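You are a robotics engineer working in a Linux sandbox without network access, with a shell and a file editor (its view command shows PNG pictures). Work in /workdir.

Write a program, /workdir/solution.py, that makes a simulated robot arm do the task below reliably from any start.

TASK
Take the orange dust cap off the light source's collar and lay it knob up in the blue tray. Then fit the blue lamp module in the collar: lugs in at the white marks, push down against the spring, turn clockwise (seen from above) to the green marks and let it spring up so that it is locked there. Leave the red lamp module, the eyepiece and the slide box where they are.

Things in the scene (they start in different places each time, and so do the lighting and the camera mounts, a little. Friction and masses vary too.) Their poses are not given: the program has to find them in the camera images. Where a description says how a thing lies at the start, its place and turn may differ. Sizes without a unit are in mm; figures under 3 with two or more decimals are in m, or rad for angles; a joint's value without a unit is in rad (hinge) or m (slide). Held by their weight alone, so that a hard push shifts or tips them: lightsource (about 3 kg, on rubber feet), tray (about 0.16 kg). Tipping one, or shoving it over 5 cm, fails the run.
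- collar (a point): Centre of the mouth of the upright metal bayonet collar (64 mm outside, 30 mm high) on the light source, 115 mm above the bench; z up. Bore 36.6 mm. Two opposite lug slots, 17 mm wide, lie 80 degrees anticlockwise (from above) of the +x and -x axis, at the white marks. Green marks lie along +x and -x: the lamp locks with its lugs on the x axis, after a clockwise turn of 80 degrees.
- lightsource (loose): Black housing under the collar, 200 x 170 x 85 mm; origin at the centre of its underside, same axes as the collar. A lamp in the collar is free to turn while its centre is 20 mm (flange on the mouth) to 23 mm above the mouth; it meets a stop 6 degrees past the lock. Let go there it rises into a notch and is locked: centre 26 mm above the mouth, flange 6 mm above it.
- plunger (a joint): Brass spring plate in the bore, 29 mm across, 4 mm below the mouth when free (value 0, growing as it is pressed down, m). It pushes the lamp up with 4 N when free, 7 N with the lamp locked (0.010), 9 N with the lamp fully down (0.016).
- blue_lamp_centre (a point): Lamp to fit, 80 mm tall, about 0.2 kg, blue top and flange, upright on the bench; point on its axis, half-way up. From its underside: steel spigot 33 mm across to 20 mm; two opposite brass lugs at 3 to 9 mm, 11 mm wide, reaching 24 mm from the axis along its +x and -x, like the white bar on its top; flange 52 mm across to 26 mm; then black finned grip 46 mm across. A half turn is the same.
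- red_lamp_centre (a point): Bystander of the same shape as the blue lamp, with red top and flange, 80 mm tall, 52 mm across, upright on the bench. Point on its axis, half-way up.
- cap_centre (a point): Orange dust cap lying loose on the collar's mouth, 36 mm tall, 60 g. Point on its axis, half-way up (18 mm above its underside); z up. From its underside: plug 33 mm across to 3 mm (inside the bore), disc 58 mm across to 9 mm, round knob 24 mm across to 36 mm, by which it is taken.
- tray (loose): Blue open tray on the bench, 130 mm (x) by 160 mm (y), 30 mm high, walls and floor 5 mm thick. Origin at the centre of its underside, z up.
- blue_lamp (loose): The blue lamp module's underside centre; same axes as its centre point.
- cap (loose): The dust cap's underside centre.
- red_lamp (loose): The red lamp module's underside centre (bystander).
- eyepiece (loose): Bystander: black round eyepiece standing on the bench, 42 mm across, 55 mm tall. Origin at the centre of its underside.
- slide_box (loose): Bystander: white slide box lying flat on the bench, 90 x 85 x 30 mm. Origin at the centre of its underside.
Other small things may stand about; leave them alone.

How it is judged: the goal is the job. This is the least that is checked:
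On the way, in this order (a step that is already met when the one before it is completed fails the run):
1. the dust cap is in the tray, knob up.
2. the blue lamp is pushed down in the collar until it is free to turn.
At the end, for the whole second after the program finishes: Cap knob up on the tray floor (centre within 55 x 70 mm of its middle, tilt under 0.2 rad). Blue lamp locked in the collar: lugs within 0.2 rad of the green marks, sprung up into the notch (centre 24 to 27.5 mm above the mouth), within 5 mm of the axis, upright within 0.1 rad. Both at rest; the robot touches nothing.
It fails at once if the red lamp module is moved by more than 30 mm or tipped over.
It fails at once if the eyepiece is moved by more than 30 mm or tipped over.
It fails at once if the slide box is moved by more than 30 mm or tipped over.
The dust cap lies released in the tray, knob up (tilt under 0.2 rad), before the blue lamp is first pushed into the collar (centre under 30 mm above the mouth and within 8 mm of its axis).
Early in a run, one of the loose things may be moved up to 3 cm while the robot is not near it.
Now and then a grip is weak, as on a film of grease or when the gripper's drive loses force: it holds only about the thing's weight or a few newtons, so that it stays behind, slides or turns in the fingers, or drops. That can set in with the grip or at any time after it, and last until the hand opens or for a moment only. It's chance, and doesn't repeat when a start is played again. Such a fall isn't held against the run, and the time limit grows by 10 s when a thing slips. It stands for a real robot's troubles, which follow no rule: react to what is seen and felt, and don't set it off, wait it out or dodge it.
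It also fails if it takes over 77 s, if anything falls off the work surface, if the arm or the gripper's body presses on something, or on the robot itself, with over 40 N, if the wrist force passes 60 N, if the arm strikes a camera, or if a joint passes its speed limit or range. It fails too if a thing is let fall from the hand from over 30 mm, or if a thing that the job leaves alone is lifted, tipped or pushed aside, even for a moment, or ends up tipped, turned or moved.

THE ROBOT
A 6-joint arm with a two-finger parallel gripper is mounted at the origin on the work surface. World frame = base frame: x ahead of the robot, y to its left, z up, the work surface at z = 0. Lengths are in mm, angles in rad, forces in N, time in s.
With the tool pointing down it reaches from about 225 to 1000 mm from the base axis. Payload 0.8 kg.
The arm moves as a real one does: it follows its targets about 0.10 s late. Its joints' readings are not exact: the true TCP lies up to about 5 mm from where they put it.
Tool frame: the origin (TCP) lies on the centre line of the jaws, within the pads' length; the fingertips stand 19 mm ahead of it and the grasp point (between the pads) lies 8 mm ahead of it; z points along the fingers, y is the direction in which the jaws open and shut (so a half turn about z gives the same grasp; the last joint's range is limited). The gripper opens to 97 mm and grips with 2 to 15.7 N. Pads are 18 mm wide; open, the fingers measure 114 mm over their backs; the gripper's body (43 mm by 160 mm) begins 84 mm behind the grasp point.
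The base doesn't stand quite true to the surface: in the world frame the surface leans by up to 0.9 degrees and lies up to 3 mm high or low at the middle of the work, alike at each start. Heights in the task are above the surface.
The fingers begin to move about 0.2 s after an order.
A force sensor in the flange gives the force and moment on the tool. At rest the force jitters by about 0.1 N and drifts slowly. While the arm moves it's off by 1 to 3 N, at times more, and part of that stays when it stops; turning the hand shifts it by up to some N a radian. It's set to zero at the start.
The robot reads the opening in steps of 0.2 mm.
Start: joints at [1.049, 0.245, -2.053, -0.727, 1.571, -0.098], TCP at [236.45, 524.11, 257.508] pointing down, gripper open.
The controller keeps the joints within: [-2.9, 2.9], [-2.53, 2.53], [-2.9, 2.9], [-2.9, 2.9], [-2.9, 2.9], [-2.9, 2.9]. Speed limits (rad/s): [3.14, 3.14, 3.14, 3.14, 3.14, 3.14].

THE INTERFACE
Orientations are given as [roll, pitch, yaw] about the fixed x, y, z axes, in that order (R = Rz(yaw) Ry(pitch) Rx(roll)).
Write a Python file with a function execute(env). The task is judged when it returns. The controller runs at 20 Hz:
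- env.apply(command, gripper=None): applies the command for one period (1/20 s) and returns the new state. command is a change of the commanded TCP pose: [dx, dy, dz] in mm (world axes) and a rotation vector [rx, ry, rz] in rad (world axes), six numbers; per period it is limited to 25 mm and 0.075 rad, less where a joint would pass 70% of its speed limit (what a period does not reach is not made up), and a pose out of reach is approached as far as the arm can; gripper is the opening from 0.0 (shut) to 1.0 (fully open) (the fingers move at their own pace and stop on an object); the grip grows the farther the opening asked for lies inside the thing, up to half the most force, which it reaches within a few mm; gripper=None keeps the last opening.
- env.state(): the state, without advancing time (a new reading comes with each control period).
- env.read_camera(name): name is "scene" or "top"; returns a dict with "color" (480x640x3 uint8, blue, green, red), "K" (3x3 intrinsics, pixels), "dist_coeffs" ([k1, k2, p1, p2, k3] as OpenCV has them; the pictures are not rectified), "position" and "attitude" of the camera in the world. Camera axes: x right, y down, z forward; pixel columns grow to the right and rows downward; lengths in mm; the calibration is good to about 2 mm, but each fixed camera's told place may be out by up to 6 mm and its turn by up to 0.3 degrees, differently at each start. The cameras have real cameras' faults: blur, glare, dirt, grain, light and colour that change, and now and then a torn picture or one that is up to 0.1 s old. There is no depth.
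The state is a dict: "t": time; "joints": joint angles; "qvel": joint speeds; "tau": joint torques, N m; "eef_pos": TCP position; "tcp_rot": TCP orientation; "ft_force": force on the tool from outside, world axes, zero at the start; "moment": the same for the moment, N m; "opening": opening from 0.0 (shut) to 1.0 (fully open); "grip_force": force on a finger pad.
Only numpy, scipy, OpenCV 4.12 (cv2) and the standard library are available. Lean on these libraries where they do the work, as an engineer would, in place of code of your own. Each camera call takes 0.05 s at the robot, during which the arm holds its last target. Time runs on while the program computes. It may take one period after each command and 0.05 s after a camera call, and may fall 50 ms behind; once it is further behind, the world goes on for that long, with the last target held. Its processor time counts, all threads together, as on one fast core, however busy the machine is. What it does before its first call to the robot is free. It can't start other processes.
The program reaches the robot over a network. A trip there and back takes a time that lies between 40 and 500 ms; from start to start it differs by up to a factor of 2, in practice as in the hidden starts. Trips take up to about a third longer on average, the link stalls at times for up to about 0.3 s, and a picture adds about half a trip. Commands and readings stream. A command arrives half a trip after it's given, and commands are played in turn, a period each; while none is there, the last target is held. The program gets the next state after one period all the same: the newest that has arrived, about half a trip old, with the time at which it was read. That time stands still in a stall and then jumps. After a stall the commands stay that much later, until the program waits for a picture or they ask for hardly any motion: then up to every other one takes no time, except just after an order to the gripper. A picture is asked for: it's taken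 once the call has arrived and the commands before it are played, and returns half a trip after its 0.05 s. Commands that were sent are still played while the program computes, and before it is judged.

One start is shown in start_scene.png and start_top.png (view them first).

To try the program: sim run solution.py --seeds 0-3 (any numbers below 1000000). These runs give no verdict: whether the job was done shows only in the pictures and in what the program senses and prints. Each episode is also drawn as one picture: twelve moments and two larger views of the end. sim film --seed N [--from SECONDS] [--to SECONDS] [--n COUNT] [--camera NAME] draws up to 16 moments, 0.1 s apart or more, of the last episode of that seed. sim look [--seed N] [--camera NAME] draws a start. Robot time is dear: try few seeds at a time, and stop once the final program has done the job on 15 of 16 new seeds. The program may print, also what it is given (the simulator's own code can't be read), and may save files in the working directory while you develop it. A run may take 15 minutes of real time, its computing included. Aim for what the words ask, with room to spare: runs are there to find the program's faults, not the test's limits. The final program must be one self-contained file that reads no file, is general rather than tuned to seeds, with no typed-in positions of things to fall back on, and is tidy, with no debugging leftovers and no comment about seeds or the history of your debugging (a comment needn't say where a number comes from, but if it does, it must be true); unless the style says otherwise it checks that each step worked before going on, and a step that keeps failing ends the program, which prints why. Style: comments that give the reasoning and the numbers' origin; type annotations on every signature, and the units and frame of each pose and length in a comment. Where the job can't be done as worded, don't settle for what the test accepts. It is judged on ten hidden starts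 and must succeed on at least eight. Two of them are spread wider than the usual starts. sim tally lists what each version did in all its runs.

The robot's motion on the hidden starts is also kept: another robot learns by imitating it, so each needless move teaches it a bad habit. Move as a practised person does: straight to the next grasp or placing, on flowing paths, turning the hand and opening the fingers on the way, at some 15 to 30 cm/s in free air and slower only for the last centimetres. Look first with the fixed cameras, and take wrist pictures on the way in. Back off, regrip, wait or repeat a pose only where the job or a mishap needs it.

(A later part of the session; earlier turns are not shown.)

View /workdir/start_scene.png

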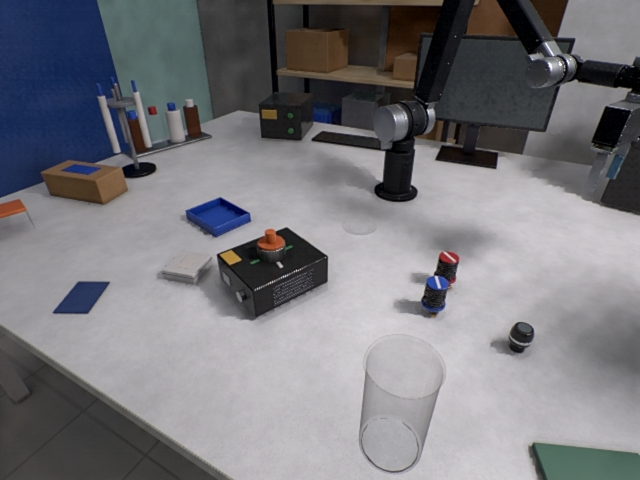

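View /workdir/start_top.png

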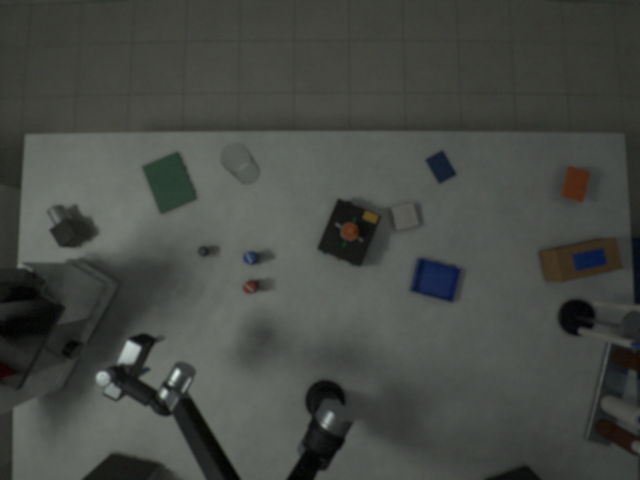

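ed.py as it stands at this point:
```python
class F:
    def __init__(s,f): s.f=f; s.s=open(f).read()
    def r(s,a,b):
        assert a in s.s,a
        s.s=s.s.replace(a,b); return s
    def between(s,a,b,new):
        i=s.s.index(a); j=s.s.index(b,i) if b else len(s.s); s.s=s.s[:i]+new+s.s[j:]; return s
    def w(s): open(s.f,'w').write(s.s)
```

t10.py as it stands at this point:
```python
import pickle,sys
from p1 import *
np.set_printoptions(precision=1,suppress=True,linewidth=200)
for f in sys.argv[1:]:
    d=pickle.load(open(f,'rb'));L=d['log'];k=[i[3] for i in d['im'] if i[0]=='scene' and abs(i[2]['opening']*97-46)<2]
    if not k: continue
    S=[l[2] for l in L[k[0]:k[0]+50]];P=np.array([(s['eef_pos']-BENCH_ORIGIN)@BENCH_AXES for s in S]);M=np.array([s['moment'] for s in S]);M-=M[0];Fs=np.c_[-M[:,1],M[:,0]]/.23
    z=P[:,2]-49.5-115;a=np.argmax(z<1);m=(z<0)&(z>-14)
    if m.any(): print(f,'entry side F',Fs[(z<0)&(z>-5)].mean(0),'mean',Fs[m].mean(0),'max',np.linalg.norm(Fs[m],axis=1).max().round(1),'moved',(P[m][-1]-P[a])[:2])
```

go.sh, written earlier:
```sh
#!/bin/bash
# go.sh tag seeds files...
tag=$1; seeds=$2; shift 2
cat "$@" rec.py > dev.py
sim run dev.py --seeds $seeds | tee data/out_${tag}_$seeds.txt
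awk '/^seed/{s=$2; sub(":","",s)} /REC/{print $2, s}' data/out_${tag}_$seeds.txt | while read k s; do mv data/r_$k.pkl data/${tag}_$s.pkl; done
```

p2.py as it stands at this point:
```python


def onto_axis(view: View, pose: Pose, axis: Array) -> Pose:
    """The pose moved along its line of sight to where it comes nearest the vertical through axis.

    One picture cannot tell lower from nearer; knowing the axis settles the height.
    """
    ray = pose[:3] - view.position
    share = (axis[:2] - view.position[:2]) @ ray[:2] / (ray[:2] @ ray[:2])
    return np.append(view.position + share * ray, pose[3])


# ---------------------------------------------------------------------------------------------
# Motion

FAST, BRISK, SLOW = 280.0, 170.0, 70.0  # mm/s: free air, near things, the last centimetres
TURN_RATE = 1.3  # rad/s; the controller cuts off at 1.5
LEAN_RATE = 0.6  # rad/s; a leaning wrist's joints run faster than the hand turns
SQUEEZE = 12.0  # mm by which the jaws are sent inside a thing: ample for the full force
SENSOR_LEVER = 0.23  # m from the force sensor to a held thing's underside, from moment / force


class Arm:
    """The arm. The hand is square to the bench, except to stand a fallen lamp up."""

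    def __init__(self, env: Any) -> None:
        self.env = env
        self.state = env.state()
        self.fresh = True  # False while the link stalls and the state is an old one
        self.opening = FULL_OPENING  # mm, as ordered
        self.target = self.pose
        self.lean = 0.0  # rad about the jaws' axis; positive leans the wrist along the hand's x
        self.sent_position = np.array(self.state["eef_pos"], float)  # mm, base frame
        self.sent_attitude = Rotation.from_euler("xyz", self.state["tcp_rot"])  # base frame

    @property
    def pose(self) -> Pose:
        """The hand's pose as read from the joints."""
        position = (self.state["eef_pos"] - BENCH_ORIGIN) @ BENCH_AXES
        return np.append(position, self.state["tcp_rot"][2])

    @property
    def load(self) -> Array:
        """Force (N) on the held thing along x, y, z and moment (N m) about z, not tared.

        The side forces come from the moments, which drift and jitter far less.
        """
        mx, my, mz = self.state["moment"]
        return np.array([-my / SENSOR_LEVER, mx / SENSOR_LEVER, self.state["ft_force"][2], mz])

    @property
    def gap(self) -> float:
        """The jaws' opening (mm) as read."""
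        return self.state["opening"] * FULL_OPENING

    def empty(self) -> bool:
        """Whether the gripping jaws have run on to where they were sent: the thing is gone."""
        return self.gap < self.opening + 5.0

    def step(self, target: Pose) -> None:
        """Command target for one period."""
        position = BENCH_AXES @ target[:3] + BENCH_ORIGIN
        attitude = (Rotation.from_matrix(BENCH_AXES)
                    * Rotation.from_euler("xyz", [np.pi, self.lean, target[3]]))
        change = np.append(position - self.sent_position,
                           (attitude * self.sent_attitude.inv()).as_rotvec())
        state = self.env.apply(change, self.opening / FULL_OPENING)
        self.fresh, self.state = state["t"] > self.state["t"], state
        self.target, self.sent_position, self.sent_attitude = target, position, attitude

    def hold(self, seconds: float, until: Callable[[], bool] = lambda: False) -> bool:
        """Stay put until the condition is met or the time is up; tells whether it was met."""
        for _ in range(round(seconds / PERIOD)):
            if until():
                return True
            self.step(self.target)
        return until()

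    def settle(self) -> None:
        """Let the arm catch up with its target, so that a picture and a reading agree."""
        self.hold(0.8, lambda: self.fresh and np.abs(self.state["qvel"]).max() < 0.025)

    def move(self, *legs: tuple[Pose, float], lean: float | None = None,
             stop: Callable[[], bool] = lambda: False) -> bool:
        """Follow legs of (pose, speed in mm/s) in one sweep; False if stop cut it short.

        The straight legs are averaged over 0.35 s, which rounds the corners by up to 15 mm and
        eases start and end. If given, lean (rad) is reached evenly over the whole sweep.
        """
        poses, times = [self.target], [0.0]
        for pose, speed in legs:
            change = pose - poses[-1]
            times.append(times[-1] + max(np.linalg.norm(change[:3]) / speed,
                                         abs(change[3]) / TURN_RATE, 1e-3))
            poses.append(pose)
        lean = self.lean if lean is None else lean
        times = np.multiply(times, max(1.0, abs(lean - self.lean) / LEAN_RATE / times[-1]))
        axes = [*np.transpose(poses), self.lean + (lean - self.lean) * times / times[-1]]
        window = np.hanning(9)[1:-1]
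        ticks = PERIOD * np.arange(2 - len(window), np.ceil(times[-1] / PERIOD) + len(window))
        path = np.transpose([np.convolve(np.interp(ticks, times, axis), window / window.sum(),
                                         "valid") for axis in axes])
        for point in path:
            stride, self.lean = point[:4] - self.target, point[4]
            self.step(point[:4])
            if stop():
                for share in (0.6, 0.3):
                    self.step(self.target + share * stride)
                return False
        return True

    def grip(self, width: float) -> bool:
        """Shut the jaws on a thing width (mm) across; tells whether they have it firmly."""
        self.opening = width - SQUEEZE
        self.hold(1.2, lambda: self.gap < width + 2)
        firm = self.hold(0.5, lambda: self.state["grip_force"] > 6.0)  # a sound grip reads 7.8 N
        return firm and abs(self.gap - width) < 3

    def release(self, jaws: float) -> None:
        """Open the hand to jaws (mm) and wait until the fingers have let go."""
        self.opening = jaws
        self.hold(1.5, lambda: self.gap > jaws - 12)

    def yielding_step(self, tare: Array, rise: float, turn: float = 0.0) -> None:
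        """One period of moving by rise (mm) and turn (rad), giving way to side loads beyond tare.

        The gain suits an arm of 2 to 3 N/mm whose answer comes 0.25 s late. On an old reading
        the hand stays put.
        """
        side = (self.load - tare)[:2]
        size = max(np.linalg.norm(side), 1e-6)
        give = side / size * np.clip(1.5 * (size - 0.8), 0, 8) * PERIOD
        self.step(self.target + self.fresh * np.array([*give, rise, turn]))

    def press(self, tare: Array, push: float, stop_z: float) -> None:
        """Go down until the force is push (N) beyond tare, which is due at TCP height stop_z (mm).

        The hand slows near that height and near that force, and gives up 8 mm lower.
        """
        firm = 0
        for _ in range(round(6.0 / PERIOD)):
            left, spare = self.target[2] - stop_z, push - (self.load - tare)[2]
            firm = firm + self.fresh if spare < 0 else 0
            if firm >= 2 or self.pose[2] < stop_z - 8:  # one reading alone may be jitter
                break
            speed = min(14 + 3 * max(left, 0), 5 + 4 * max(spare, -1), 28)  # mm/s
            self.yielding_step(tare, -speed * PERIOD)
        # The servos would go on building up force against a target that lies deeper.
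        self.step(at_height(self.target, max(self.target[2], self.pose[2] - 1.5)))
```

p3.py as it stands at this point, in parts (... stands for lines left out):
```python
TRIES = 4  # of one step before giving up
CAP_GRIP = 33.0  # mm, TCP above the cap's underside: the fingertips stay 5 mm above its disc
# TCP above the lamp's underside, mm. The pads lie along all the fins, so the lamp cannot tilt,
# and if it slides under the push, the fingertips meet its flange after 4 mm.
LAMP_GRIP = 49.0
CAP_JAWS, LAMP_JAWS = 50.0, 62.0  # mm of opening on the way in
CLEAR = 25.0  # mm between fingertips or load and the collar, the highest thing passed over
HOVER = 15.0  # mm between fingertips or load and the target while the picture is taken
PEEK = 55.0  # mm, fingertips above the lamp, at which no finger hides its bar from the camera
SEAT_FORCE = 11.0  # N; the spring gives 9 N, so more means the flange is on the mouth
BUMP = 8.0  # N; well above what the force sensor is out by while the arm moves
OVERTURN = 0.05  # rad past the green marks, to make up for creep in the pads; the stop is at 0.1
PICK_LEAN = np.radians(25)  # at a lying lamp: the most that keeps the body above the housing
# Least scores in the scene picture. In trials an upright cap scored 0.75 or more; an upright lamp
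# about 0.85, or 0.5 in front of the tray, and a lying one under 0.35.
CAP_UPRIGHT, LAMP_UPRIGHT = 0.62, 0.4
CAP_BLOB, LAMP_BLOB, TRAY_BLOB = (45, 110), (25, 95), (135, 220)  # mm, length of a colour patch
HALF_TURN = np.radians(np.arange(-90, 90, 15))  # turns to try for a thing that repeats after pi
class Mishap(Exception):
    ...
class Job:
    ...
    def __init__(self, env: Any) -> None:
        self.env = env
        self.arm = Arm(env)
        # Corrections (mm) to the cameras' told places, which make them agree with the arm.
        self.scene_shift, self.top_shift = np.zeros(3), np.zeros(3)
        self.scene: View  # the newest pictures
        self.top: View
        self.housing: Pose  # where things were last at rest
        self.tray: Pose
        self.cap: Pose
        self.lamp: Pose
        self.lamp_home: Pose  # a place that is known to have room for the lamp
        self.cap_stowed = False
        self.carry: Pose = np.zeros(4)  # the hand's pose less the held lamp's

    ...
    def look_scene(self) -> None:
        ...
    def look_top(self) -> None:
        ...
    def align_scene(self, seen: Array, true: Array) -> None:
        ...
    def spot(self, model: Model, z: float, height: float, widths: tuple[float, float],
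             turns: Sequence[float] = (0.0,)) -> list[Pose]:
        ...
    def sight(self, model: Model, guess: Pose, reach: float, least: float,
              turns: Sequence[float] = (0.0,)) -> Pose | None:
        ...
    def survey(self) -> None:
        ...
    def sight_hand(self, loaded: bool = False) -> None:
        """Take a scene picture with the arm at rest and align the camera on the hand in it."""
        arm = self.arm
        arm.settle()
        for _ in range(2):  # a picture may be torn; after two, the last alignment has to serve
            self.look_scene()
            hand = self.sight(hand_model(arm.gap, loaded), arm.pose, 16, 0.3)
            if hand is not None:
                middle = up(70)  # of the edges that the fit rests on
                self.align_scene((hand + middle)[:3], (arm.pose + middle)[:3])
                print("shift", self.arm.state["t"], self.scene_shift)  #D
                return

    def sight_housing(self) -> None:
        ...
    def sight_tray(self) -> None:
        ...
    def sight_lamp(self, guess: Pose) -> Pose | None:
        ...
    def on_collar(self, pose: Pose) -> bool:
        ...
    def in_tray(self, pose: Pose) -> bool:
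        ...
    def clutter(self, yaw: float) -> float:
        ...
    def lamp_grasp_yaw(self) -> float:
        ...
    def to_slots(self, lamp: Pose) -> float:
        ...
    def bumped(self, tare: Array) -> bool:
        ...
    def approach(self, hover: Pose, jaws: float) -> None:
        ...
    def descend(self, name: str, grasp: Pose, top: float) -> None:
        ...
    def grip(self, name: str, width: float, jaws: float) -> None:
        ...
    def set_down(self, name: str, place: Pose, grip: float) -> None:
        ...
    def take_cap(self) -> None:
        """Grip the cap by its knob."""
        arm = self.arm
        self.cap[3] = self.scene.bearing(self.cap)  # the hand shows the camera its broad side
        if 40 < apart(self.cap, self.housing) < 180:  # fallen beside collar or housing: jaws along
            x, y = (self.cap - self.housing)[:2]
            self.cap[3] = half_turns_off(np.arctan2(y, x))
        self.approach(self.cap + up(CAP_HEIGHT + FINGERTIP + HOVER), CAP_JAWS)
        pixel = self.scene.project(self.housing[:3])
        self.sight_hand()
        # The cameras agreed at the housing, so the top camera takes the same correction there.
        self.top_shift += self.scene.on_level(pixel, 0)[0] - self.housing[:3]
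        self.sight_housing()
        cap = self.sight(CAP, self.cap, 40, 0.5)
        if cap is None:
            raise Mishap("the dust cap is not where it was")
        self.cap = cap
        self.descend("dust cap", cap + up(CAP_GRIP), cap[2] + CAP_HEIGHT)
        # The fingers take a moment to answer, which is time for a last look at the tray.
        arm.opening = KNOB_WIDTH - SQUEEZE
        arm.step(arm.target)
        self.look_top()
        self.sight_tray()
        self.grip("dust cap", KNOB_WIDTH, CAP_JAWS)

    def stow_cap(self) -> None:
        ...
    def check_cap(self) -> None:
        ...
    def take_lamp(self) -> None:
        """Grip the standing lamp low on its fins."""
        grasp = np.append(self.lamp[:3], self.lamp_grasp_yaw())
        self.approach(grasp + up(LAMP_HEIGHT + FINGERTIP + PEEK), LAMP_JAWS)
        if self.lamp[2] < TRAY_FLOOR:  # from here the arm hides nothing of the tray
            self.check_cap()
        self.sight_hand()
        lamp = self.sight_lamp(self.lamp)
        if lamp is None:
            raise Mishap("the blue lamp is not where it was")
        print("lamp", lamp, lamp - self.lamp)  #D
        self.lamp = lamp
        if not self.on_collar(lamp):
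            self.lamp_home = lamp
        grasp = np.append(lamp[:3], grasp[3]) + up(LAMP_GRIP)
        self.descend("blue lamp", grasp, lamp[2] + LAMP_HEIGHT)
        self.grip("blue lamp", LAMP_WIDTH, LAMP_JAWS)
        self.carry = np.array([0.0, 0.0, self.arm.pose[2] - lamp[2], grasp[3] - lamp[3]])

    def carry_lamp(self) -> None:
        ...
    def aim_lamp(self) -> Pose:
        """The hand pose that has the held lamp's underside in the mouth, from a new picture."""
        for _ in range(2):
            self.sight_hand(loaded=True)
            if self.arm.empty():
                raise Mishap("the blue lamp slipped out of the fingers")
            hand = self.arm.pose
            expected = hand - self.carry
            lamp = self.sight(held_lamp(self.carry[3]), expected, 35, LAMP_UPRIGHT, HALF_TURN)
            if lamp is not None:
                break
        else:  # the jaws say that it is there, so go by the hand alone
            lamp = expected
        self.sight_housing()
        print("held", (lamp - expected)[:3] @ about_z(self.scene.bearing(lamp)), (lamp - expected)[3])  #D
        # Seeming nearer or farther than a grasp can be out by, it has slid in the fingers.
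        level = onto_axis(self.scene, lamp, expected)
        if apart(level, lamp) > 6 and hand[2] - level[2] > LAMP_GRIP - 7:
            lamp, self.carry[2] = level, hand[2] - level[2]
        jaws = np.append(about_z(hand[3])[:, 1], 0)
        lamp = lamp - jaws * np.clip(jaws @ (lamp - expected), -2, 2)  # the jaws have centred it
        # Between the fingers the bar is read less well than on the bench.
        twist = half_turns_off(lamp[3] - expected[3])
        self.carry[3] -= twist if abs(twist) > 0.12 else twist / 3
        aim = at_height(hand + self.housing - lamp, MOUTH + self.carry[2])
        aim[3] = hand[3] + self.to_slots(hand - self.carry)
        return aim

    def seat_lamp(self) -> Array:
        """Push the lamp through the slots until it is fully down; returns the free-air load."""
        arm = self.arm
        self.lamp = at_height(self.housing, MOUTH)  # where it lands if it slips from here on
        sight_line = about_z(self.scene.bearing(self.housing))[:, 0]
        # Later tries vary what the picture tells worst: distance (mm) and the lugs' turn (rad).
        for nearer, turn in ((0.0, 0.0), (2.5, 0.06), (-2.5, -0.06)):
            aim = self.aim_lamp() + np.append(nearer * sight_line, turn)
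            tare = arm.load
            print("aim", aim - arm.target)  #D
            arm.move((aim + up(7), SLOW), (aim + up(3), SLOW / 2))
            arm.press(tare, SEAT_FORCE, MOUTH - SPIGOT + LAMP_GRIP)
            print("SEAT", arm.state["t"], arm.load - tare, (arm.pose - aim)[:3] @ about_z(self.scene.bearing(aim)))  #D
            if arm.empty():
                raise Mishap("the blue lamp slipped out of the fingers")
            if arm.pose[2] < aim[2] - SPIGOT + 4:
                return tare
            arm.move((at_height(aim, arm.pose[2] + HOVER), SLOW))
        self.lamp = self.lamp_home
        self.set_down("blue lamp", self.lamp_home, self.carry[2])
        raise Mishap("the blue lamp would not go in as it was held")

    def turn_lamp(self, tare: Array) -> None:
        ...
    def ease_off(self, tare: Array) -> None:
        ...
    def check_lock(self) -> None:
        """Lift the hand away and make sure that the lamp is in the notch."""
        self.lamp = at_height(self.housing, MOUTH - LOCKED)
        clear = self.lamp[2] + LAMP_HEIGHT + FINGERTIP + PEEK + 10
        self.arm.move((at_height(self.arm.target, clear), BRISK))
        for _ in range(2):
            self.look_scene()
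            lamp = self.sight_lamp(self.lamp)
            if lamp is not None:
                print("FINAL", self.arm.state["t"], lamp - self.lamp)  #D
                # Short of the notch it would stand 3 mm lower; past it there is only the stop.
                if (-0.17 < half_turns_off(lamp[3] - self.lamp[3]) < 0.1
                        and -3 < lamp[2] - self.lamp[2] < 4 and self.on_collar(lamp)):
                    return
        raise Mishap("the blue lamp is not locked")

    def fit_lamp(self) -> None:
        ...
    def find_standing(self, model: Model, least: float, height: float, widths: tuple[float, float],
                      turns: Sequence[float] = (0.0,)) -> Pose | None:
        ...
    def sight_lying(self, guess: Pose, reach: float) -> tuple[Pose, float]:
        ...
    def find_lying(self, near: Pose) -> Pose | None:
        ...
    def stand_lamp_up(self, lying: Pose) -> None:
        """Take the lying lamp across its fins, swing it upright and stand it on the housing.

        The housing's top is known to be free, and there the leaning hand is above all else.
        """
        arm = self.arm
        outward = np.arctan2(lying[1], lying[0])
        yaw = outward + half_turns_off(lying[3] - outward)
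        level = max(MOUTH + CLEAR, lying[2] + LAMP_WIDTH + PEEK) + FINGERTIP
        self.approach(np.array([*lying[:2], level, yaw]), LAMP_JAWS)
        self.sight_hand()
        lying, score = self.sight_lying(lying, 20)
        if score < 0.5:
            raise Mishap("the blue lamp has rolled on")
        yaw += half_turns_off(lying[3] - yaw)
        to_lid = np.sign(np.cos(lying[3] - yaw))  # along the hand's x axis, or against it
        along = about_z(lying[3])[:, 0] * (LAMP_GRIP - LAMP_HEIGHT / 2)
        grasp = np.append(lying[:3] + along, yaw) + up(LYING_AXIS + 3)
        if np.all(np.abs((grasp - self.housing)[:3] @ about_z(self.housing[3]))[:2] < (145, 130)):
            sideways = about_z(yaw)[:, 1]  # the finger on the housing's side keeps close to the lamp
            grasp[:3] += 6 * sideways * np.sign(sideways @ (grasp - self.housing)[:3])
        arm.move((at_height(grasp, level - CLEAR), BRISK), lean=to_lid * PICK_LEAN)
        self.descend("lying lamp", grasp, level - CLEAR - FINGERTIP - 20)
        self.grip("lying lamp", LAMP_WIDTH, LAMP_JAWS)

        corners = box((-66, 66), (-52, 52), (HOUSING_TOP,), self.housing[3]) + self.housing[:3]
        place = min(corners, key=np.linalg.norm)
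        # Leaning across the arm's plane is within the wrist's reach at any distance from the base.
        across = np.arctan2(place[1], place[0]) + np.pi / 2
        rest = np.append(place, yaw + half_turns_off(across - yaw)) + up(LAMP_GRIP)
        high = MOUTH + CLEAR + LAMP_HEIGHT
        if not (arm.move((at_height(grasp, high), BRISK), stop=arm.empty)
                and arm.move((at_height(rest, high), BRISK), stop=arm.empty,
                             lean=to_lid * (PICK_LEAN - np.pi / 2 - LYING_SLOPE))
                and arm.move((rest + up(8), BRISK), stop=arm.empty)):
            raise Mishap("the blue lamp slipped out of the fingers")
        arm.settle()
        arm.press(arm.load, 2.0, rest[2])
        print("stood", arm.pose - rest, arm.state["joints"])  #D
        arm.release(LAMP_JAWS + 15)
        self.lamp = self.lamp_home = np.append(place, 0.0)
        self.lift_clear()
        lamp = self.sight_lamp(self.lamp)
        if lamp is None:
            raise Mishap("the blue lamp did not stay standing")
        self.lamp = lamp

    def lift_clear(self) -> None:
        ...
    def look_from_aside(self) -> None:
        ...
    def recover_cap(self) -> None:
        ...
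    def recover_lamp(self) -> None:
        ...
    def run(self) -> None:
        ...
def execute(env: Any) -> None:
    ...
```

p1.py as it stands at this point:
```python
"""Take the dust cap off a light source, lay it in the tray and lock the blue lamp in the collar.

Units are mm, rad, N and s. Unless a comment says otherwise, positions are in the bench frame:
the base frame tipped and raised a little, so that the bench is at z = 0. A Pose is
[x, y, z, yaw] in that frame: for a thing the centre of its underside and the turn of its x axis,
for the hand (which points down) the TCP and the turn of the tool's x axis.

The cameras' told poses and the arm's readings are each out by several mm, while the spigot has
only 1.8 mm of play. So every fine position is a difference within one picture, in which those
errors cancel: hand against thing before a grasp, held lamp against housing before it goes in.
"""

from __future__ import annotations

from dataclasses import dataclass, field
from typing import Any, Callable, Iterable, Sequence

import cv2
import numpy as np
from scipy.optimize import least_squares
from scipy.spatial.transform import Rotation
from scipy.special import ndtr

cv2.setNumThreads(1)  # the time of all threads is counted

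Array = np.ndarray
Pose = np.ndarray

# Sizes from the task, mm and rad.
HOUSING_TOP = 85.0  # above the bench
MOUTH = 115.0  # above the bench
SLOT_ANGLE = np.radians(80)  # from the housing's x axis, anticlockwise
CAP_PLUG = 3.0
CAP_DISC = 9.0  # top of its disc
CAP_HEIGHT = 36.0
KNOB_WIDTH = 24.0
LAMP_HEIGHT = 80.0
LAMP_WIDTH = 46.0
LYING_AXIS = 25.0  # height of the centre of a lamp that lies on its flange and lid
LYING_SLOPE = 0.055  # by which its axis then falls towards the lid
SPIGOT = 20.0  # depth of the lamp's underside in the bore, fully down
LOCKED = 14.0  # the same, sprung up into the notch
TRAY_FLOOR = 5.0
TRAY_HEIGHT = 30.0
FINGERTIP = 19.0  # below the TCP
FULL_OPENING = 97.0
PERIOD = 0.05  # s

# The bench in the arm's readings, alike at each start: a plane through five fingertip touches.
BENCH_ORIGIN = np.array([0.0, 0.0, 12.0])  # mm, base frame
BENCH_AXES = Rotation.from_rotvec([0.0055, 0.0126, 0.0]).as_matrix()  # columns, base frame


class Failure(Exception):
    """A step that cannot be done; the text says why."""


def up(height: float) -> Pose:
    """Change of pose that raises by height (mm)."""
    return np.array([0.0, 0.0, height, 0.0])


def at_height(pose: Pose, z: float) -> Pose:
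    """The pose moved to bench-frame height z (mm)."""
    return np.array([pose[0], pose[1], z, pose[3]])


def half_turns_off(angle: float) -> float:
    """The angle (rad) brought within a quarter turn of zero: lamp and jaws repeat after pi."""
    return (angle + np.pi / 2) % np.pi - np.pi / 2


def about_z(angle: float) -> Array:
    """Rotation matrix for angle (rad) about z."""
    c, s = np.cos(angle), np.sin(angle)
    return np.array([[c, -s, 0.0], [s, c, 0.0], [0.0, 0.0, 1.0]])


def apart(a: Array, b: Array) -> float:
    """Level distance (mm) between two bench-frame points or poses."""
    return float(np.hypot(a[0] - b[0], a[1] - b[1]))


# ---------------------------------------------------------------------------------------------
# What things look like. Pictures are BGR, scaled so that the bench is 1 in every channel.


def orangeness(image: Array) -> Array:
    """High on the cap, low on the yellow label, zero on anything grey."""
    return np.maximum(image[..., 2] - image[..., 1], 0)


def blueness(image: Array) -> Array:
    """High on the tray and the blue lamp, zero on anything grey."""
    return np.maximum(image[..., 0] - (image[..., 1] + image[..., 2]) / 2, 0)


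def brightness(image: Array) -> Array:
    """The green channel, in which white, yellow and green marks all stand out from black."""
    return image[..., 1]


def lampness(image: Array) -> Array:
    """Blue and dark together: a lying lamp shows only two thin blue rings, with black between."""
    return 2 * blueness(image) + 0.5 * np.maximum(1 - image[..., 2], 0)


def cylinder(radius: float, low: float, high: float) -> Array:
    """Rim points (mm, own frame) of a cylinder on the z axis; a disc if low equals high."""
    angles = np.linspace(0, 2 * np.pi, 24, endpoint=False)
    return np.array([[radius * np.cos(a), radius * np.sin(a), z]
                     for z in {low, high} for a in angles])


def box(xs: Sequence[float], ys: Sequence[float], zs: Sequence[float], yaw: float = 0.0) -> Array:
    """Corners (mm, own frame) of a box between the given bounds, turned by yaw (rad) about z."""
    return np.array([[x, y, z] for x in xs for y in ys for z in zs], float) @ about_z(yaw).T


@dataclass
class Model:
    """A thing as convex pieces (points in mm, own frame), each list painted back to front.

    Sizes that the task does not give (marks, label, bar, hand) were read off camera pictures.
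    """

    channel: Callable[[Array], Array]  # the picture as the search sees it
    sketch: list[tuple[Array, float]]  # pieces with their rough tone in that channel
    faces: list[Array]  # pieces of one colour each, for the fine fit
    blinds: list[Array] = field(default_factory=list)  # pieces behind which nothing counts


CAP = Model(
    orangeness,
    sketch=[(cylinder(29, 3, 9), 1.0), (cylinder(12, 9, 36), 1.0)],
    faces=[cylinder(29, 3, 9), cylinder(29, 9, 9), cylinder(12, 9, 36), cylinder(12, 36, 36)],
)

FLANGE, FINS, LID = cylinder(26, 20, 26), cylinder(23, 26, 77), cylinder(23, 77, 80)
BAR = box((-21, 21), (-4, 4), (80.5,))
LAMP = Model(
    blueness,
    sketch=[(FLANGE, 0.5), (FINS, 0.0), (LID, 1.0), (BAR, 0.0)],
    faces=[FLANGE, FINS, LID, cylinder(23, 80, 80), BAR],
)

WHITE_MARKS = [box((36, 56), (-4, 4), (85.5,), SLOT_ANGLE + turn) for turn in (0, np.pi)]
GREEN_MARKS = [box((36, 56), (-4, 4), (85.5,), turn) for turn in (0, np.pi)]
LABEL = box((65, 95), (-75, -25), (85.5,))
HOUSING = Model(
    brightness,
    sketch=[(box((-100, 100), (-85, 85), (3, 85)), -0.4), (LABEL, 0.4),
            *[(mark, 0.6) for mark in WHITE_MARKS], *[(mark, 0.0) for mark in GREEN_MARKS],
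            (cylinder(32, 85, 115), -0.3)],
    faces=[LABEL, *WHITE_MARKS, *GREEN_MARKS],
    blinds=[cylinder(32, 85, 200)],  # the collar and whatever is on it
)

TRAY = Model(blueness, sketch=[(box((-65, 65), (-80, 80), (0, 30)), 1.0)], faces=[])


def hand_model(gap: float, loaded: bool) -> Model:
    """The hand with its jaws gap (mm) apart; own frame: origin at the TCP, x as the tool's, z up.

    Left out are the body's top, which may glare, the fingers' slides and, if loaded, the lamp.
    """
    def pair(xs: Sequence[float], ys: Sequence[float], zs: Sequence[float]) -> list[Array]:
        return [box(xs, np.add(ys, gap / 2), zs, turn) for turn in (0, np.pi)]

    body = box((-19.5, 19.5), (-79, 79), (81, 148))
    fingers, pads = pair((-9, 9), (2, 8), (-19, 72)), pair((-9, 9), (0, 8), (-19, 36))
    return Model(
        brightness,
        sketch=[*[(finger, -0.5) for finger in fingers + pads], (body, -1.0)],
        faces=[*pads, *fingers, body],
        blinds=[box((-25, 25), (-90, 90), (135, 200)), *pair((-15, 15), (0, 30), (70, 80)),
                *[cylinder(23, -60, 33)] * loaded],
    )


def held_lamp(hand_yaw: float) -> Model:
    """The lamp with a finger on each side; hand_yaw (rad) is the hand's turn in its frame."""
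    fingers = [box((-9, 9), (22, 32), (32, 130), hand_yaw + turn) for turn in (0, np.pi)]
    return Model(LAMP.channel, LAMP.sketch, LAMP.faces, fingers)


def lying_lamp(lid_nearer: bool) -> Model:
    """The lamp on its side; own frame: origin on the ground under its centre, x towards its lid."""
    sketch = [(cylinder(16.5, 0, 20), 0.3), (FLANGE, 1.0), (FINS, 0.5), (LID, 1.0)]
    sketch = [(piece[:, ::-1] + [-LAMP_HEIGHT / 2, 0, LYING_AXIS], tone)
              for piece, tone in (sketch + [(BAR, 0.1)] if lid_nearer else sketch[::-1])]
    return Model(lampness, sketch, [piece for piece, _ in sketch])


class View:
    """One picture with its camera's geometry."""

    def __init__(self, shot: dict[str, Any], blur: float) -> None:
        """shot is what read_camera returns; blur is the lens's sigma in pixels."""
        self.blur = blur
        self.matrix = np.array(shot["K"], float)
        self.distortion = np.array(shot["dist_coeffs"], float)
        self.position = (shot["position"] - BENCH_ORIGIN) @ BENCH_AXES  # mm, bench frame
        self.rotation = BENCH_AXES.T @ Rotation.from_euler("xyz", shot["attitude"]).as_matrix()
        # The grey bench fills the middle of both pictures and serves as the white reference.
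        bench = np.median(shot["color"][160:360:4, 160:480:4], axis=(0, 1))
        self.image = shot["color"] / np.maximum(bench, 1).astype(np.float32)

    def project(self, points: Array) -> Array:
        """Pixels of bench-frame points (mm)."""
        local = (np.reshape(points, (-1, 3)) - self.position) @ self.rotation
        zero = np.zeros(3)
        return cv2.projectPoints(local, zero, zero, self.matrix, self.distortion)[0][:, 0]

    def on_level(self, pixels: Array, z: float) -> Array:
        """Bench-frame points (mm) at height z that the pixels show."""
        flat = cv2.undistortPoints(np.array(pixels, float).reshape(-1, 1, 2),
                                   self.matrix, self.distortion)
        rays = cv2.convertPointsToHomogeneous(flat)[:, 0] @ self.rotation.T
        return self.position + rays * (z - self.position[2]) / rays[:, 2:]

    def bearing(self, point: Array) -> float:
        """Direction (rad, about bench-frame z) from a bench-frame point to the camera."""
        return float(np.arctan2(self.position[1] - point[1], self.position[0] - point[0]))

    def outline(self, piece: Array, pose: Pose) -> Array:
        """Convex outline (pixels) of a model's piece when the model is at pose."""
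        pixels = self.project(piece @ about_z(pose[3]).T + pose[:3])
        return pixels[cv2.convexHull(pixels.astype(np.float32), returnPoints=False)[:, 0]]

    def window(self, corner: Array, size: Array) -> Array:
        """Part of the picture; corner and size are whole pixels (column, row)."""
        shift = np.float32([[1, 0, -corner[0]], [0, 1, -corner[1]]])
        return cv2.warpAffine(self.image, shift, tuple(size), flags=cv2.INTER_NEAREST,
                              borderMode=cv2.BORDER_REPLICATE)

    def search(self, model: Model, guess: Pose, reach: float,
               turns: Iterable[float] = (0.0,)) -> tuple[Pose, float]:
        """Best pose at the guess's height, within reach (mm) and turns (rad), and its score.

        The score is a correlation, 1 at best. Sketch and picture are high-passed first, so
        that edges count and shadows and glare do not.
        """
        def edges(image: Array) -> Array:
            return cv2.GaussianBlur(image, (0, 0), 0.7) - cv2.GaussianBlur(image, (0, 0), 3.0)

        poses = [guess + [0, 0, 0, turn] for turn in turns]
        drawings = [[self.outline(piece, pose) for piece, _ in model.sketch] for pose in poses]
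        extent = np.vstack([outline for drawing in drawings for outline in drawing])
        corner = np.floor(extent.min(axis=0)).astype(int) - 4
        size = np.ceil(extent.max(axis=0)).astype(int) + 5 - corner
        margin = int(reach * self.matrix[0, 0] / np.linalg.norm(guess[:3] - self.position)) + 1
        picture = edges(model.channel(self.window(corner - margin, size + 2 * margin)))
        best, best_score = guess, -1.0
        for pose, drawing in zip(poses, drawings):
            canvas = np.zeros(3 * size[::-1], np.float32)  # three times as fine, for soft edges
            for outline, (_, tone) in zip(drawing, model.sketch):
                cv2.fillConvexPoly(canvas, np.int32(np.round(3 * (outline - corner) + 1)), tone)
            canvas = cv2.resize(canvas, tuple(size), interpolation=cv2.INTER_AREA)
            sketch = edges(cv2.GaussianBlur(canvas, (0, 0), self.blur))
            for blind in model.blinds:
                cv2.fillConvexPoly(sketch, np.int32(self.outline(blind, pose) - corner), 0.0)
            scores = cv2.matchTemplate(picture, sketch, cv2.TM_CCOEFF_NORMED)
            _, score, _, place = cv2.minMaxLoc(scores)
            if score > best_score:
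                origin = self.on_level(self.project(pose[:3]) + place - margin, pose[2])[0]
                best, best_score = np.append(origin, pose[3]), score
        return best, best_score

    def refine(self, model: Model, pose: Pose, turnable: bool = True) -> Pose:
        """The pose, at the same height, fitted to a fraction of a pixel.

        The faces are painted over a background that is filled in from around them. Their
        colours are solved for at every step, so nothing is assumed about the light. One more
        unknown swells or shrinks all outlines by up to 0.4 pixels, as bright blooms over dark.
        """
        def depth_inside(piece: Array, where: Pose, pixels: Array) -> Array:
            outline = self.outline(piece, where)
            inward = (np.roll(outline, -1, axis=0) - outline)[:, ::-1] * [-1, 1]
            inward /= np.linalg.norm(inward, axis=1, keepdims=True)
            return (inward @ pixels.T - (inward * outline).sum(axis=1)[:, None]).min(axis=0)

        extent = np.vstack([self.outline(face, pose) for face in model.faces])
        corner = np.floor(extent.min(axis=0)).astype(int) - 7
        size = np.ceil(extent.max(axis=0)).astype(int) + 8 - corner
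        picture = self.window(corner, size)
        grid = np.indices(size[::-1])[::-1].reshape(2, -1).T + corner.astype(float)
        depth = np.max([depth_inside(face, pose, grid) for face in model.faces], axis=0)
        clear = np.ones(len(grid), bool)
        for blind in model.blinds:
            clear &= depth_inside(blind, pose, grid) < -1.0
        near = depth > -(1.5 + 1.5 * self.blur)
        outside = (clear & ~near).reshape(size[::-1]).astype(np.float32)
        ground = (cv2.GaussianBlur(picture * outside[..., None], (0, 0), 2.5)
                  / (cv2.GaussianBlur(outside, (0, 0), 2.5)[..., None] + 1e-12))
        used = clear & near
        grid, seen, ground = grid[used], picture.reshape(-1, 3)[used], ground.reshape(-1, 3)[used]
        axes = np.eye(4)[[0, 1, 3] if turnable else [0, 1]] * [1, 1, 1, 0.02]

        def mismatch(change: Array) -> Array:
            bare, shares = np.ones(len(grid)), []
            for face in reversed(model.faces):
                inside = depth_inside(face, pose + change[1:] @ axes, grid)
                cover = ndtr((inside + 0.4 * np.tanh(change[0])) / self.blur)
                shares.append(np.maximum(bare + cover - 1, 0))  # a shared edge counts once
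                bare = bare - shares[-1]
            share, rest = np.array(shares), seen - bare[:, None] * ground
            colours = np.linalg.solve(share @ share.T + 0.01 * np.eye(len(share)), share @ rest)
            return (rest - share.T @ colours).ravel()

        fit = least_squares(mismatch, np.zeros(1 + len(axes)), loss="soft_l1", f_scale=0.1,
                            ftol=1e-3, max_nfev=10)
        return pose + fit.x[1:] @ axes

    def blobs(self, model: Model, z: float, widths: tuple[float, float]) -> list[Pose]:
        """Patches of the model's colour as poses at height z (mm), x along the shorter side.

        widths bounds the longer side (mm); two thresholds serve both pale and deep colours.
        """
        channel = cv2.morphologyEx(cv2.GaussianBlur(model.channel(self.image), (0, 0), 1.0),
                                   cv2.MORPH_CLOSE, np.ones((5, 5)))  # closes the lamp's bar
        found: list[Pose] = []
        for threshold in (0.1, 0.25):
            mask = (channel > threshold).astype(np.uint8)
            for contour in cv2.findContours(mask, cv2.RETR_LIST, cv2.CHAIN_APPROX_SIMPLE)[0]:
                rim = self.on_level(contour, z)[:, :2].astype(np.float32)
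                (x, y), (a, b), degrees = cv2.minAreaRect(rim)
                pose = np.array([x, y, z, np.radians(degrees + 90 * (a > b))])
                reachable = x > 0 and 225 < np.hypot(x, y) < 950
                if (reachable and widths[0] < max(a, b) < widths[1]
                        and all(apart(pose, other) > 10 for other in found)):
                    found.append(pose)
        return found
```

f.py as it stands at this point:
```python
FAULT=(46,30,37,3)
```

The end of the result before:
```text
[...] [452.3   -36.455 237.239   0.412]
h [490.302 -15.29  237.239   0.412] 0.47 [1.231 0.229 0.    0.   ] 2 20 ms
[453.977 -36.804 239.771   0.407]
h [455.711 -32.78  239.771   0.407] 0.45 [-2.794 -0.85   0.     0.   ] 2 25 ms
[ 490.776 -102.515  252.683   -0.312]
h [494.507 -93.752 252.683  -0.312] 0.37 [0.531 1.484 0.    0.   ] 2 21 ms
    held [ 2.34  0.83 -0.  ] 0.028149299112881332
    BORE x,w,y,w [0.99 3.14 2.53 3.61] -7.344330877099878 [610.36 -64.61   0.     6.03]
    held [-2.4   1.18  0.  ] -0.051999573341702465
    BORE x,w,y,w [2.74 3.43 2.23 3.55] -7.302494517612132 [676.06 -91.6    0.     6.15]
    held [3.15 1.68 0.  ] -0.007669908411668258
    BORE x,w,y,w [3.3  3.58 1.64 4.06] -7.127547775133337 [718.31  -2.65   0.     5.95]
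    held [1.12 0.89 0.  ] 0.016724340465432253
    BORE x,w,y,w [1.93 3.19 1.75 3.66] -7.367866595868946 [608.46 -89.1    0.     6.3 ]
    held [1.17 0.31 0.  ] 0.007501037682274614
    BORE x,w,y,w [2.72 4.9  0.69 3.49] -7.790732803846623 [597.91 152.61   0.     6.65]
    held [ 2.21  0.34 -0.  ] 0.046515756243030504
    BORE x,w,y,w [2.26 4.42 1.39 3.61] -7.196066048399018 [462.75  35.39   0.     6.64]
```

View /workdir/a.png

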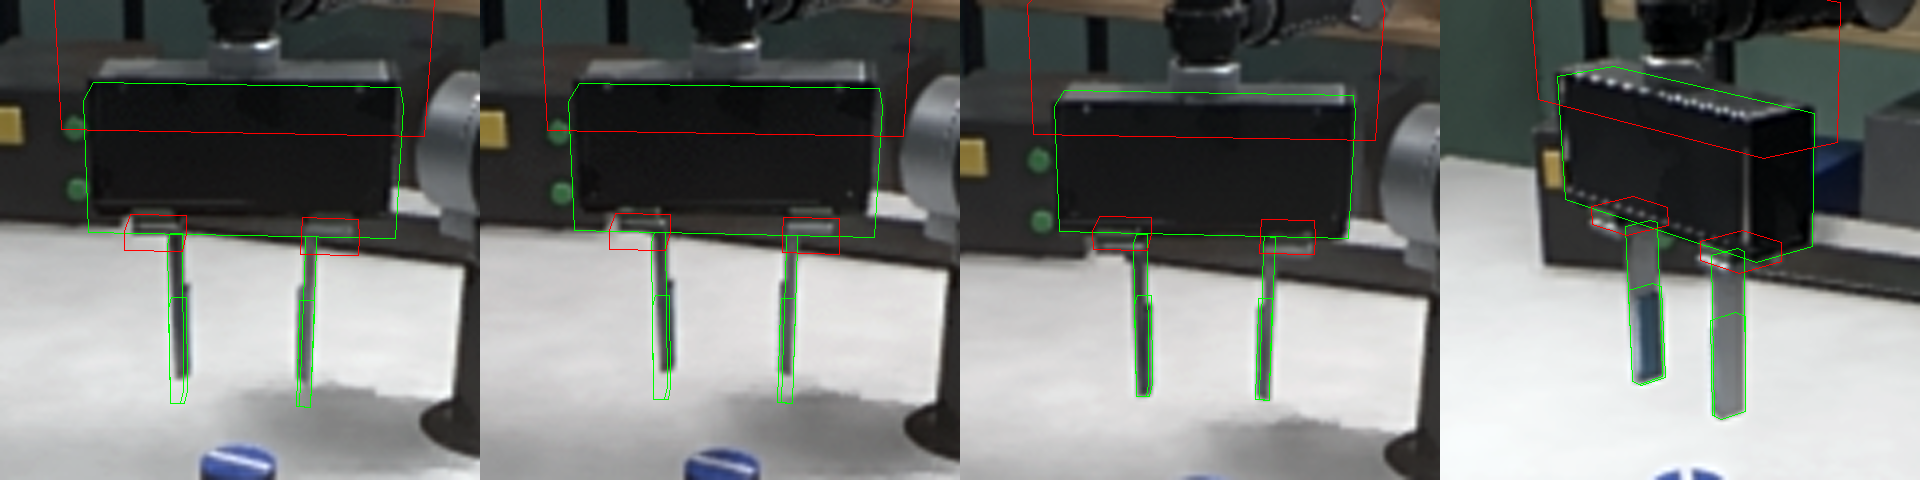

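```bash
cd /workdir; cat > t13.py <<'E'
import pickle,sys
from p1 import *
np.set_printoptions(precision=1,suppress=True,linewidth=200)
def B(s): return (s['eef_pos']+Rotation.from_euler('xyz',s['tcp_rot']).apply([0,0,49.6])-BENCH_ORIGIN)@BENCH_AXES-[0,0,115]
def ld(s,t): m=s['moment']-t['moment'];return np.array([-m[1]/.23,m[0]/.23,(s['ft_force']-t['ft_force'])[2]])
for sd in (12,27):
    d=pickle.load(open(f'data/k_{sd}.pkl','rb'));k=d['im'][-1][3];L=[l[2] for l in d['log'][k:]];o=B(L[0])*[1,1,0]
    print('probe',sd)
    if sd==27:
      for s in L[8::5]: print('   ',B(s)-o,ld(s,L[0]))
    d=pickle.load(open(f'data/h_{sd}.pkl','rb'))
    for k in [i[3] for i in d['im'] if i[0]=='scene' and abs(i[2]['opening']*97-46)<2][:3]:
        L=[l[2] for l in d['log'][k:k+30]];print('try')
        for s in L[12:26:2]: print('   ',B(s)-o,ld(s,L[0]))
for f in('h_12','d_35','h_27'):
  v=View(pickle.load(open(f'data/{f}.pkl','rb'))['im'][1][1],.5);print(f)
  for x in (380,420,460,500):
    r=[]
    for y in range(-240,241,60):
      p=np.array([x,y,181.]);px=v.project(box((20,),np.linspace(-79,79,20),(66,76),v.bearing(p))+p).astype(int);r.append((v.image[px[:,1],px[:,0],1]>.5).mean())
    print(x,np.array(r))
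E
python3 t13.py
```

```text
probe 12
try
    [ 0.4 -1.6  4.6] [-0.2  0.2  0. ]
    [ 0.4 -1.6  3.4] [-0.   0.2  0.6]
    [-0.1 -1.5  0.4] [ 0.   0.  -0.5]
    [ 0.8 -1.4 -1.8] [0.6 2.5 0.9]
    [ 2.1 -0.8 -3.1] [-2.8  6.3 13.7]
    [ 2.8 -0.8 -4.4] [-1.7  5.   7.2]
    [ 1.4 -1.1 -6.4] [1.9 2.3 5. ]
try
    [ 3.8 -0.2  6.6] [-0.1  0.   0.5]
    [4.6 0.5 4.7] [-0.   0.1  0.4]
    [5.6 0.8 2. ] [-0.1  0.1  0.8]
    [ 6.7  0.9 -0.4] [-2.2  0.6  5.7]
    [ 8.9  0.9 -0.6] [-3.3  1.  14.8]
    [10.3  1.2 -1. ] [-2.5  1.2 16.9]
    [ 9.   1.3 -0.9] [ 1.1 -0.8 11.3]
try
    [ 1.6 -0.3  8.9] [-0.1  0.2  1.3]
    [ 0.8 -0.8  5.5] [-0.1  0.2  1.3]
    [-0.  -1.2  1.3] [-0.2 -0.1  0.6]
    [-0.5 -1.4 -2.4] [-0.  -0.   0.2]
    [ 0.1 -1.5 -4.5] [-1.1  0.8  5.1]
    [ 1.3 -1.7 -5.7] [-5.3  2.1 15.1]
    [ 2.1 -1.7 -6.6] [-4.7  3.5 16.6]
probe 27
    [ 3.5 -0.9  9.3] [ 0.2 -0.   0.4]
    [ 1.  -0.4  1.4] [0.1 0.1 0.5]
    [ 1.7 -0.4 -0.8] [1.5 1.  3.4]
    [ 1.3 -0.2 -4.4] [1.7 1.6 5.2]
    [ 1.1 -0.2 -5.7] [2.8 1.3 5. ]
    [ 0.7 -0.2 -6.2] [3.3 0.9 5.9]
    [ 0.5  0.1 -7.5] [4.3 0.  6.5]
    [ 0.4  0.5 -8.9] [ 3.5 -0.3  6. ]
    [  0.7   0.7 -10.1] [ 1.3 -0.2  6.3]
    [ 3.8  0.4 -9.2] [-1.  -0.2  5.3]
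    [ 5.8  1.1 -8.9] [-5.6  1.7  6.7]
    [ 6.4  1.5 -9. ] [-6.3  2.   7.2]
    [ 6.4  1.5 -9. ] [-6.3  2.   6.8]
    [ 6.3  1.5 -9.2] [-5.3  1.5  6.6]
    [ 6.   1.4 -9.6] [-2.2  0.   5.9]
    [ 3.8  1.9 -8.1] [ 1.1 -0.4  4.8]
    [ 1.7  2.1 -6.3] [ 4.1 -1.2  3.7]
    [ 0.3  1.1 -5.9] [ 4.3 -1.1  4.7]
    [ 0.6  1.3 -5.4] [ 1.9 -0.1  4.2]
    [ 1.7  1.1 -6.7] [-0.9  0.1  4.2]
    [ 3.   1.3 -7. ] [-0.4 -1.   5.1]
    [ 3.5  3.6 -6.9] [-0.1 -3.4  5.3]
    [ 3.9  4.1 -6.6] [ 0.2 -4.8  5.1]
    [ 3.9  4.1 -6.6] [ 0.2 -4.8  5. ]
    [ 4.1  4.2 -6.5] [-0.3 -3.8  3.9]
    [ 4.2  3.9 -7.3] [-1.  -0.5  5. ]
    [ 4.6  1.1 -6.8] [0.  0.7 4.7]
    [ 4.2 -0.2 -6.9] [-0.9  4.5  5. ]
    [ 4.1 -0.3 -7. ] [-1.   5.2  5.1]
try
    [ 3.8 -1.   6. ] [0.1 0.  1.5]
    [ 3.1 -0.9  4.1] [0.1 0.1 0.8]
    [ 2.  -0.6  0.4] [ 0.1 -0.1  0.7]
    [ 2.5 -0.5 -2. ] [0.9 1.4 4.5]
    [ 3.8 -0.4 -2.9] [-3.1  4.5 12.1]
    [ 4.3 -0.3 -4. ] [-1.5  3.4  6.5]
    [ 3.3 -0.4 -6. ] [2.  1.3 5.9]
try
    [4.6 2.6 5.7] [-0.   0.   0.3]
    [5.4 2.5 3.2] [0.  0.1 0.3]
    [6.2 2.4 0.5] [ 0.   0.  -0.2]
    [ 8.   2.1 -0.4] [-2.5  0.2 11.5]
    [ 9.5  1.8 -0.3] [-3.7  0.5 16. ]
    [ 9.6  1.7 -0.2] [ 0.3 -0.6 14.6]
    [ 7.9  2.  -0.4] [ 0.8 -0.9 10.9]
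try
    [2.5 2.7 9.4] [-0.1 -0.   0.7]
    [1.6 1.7 5.6] [-0.  -0.   1.7]
    [0.8 1.  1.2] [-0.1 -0.1  1. ]
    [ 0.5  0.5 -2.6] [-0.4  0.5  4.4]
    [ 1.4 -0.  -4.1] [-0.7  0.2  5.8]
    [ 1.4 -0.1 -6.9] [-0.2  0.2  6.3]
    [ 1.3 -0.1 -9.6] [0.2 0.2 7.2]
h_12
380 [0.8 1.  1.  1.  0.9 0.6 0.6 0.7 1. ]
420 [1.  1.  1.  1.  1.  0.7 0.6 0.7 0.9]
460 [1.  1.  1.  1.  1.  0.8 0.7 0.7 0.9]
500 [1.  1.  1.  1.  1.  0.8 0.6 0.5 0.8]
d_35
380 [0.8 1.  1.  1.  0.9 0.6 0.6 0.7 1. ]
420 [1.  1.  1.  1.  1.  0.7 0.7 0.7 1. ]
460 [1.  1.  1.  1.  1.  0.8 0.7 0.7 0.9]
500 [1.  1.  1.  1.  1.  0.8 0.7 0.6 0.8]
h_27
380 [0.7 0.9 0.9 1.  1.  0.7 0.6 0.7 1. ]
420 [1.  1.  1.  1.  1.  0.7 0.7 0.7 0.9]
460 [1.  1.  1.  1.  1.  0.8 0.7 0.7 0.9]
500 [1.  1.  1.  1.  1.  0.8 0.7 0.6 0.8]
```

```bash
cd /workdir; python3 - <<'E'
from ed import F
f=F('p2.py')
f.r("""            if firm >= 2 or self.pose[2] < stop_z - 8:  # one reading alone may be jitter
""","""            # One reading alone may be jitter; a lug that scrapes on the way needs time to slip in.
            if firm >= (2 if self.pose[2] < stop_z + 5 else 10) or self.pose[2] < stop_z - 8:
""").r(", 28)  # mm/s",", 25)  # mm/s").w()
f=F('p3.py')
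f.r("""        arm.settle()
        for _ in range(2):  # a picture may be torn""","""        arm.settle()
        if arm.target[2] > SKYLINE:  # only over the housing, where the first alignment holds
            self.scene_shift = self.collar_shift.copy()
            self.look_scene()
            return
        for _ in range(2):  # a picture may be torn""")
f.r("        self.scene: View  #","        self.collar_shift = np.zeros(3)  # scene_shift as it was measured over the collar\n        self.scene: View  #")
f.r("""        # The cameras agreed at the housing, so the top camera takes the same correction there.
        self.top_shift += self.scene.on_level(pixel, 0)[0] - self.housing[:3]
""","""        if self.on_collar(self.cap):
            self.collar_shift = self.scene_shift.copy()
            # The cameras agreed at the housing, so the top camera takes the same correction.
            self.top_shift += self.scene.on_level(pixel, 0)[0] - self.housing[:3]
""")
f.r("SEAT_FORCE = ","""SKYLINE = 195.0  # mm of TCP height above which the black hand merges with things behind the bench
HELD_BIAS = 2.8  # mm by which a held lamp seems too near the camera; from feeling out the bore
AIM_INWARD = 2.3  # mm towards the base: going down, and more so pushing, the hand strays outwards
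SEAT_FORCE = """)
f.r("""            if lamp is not None:
                break
        else:  # the jaws""","""            if lamp is not None:
                lamp -= heading(self.scene.bearing(lamp), HELD_BIAS)
                break
        else:  # the jaws""")
f.r("jaws = np.append(about_z(hand[3])[:, 1], 0)","jaws = heading(hand[3] + np.pi / 2, 1)")
f.r("        return aim\n","        return aim - heading(np.arctan2(aim[1], aim[0]), AIM_INWARD)\n")
f.r("        sight_line = about_z(self.scene.bearing(self.housing))[:, 0]\n","")
f.r("(2.5, 0.06), (-2.5, -0.06)","(-2.5, -0.06), (2.0, 0.06)").r("aim = self.aim_lamp() + np.append(nearer * sight_line, turn)","aim = self.aim_lamp() + heading(self.scene.bearing(self.housing), nearer)\n            aim[3] += turn")
f.r("""        along = about_z(lying[3])[:, 0] * (LAMP_GRIP - LAMP_HEIGHT / 2)
        grasp = np.append(lying[:3] + along, yaw) + up(LYING_AXIS + 3)
""","""        grasp = (np.append(lying[:3], yaw) + heading(lying[3], LAMP_GRIP - LAMP_HEIGHT / 2)
                 + up(LYING_AXIS + 3))
""")
f.r("""            sideways = about_z(yaw)[:, 1]  # the finger on the housing's side keeps close to the lamp
            grasp[:3] += 6 * sideways * np.sign(sideways @ (grasp - self.housing)[:3])
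""","""            # Within 45 mm of the housing, the finger on that side keeps close to the lamp.
            sideways = heading(yaw + np.pi / 2, 6)
            grasp += sideways * np.sign(sideways @ (grasp - self.housing))
""")
f.r("""        lamp = self.sight_lamp(self.lamp)
        if lamp is None:
            self.look_from_aside()""","""        lamp = self.sight_lamp(self.lamp)
        if lamp is None:
            self.scene_shift = self.collar_shift.copy()  # with which the two cameras agree
            self.look_from_aside()""")
f.w()
F('p1.py').r("def at_height(",'''def heading(angle: float, length: float) -> Pose:
    """Change of pose that goes length (mm) on the level, at angle (rad) from the x axis."""
    return length * np.array([np.cos(angle), np.sin(angle), 0.0, 0.0])


def at_height(''').w()
E
cat > brief.sh <<'E'
grep -E '^seed.*:.*(ran|stop)|peaks|At |Stopped|Done|SEAT|FINAL|held \[|REGRIP|floor|Error|File|stood' | sed 's/(forces.*limit)//' | cut -c1-200
E
./go.sh m 12,27,4,50,51,52 p1.py p2.py p3.py f0.py | bash brief.sh; python3 t10.py data/m_*.pkl; echo "FAULT=(46,30,37,3)" > f.py; ./go.sh g 46 p1.py p2.py p3.py f.py | bash brief.sh
```

```text
seed 12: ran (22.54 s, 0.2 s of it while the program computed)
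  peaks : {'wrist_N': 17.41, 'joint_speed': 0.42}
    floor 7.7667 [ 0.6  -0.86  0.72 -0.  ] [-0.13  1.86  8.16 -0.02]
    held [-0.92  0.8   0.  ] 0.028181621990397865
    SEAT 17.5333 [-3.38  1.78 17.66 -0.01] [  2.16  -1.91 -19.51]
    FINAL 21.2167 [-0.93  1.32  0.17 -0.03]
    Done: the cap is in the tray and the lamp is locked.
seed 27: ran (28.32 s, 0.32 s of it while the program computed)
  peaks : {'wrist_N': 13.3, 'joint_speed': 0.41}
    floor 8.0833 [ 1.07 -0.35  0.48 -0.  ] [-1.73  1.44  9.7  -0.02]
    At 14.4 s: the blue lamp slipped out of the fingers.
    held [-0.83 -0.29 -0.  ] 0.021195753348424384
    SEAT 23.15 [-2.69  0.36 14.37 -0.01] [  1.38  -1.65 -19.31]
    FINAL 26.9417 [-0.87  1.04 -0.2  -0.04]
    Done: the cap is in the tray and the lamp is locked.
seed 4: ran (23.45 s, 0.21 s of it while the program computed)
  peaks : {'wrist_N': 13.2, 'joint_speed': 0.42}
    floor 8.4333 [ 0.62 -0.96  0.8  -0.  ] [-0.01  1.75  8.28 -0.03]
    held [-0.43  1.26 -0.  ] -0.006352277162301023
    SEAT 18.3583 [-2.56  0.65 14.33  0.04] [  1.98  -1.33 -19.5 ]
    FINAL 22.1333 [-0.09  0.12  0.54 -0.05]
    Done: the cap is in the tray and the lamp is locked.
seed 50: ran (23.48 s, 0.35 s of it while the program computed)
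  peaks : {'wrist_N': 16.0, 'joint_speed': 0.42}
    floor 8.05 [ 1.28 -0.41  1.2  -0.  ] [ 0.57  0.95  6.33 -0.03]
    held [-2.78  0.84  0.  ] -0.03402809496998804
    SEAT 18.25 [-2.56  0.55 16.56  0.02] [  1.53  -1.26 -19.41]
    FINAL 22.1 [-2.53  3.28 -0.18 -0.08]
    Done: the cap is in the tray and the lamp is locked.
seed 51: ran (23.64 s, 0.3 s of it while the program computed)
  peaks : {'wrist_N': 16.83, 'joint_speed': 0.42}
    floor 8.25 [ 0.76 -0.12 -4.94 -0.  ] [-1.41  0.76  6.94 -0.  ]
    held [0.99 0.23 0.  ] 0.0009903649639873002
    SEAT 18.6167 [-2.42  0.43 18.19 -0.  ] [  2.14  -0.79 -20.18]
    FINAL 22.325 [ 0.13 -0.31  0.32 -0.06]
    Done: the cap is in the tray and the lamp is locked.
seed 52: ran (23.91 s, 0.26 s of it while the program computed)
  peaks : {'wrist_N': 16.63, 'joint_speed': 0.54}
    floor 8.2667 [ 1.2  -0.46  0.38 -0.  ] [-0.23  2.42 10.86 -0.02]
    held [-1.47  0.64 -0.  ] 0.010789427051288492
    SEAT 18.5917 [-2.48  0.37 15.9   0.01] [  2.12  -0.96 -19.92]
    FINAL 22.525 [-0.43  0.79  0.54 -0.03]
    Done: the cap is in the tray and the lamp is locked.
data/m_12.pkl entry side F [0.7 1.3] mean [0.8 1.9] max 2.7 moved [1. 0.]
data/m_27.pkl entry side F [-0.   0.2] mean [-0.2 -0.4] max 1.1 moved [0.7 1.4]
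data/m_4.pkl entry side F [1. 0.] mean [0.9 0.2] max 2.2 moved [ 0.9 -0.1]
data/m_50.pkl entry side F [-0.5  0. ] mean [-0.1 -0.2] max 0.8 moved [0.5 0.7]
data/m_51.pkl entry side F [ 0.3 -0.1] mean [-0.  0.] max 0.7 moved [ 0.7 -0.1]
data/m_52.pkl entry side F [0.3 0.3] mean [0.2 0.3] max 0.8 moved [ 0.7 -0.1]
seed 46: ran (47.89 s, 0.59 s of it while the program computed)
  peaks : {'wrist_N': 17.38, 'joint_speed': 0.47}
    floor 8.3333 [ 1.13 -0.27  0.06  0.  ] [-0.61  2.9  11.32 -0.01]
    At 15.9 s: the blue lamp slipped out of the fingers.
    stood [ 1.2  -0.01 -0.73  0.03] [-0.    0.66 -1.98 -0.61  0.42  2.06]
    held [-0.87  1.04 -0.  ] -0.0028135617777986788
    SEAT 42.45 [-3.24  1.   16.7   0.01] [  1.24  -1.81 -20.1 ]
    FINAL 46.5167 [-0.52  0.53  1.17 -0.01]
    Done: the cap is in the tray and the lamp is locked.
```

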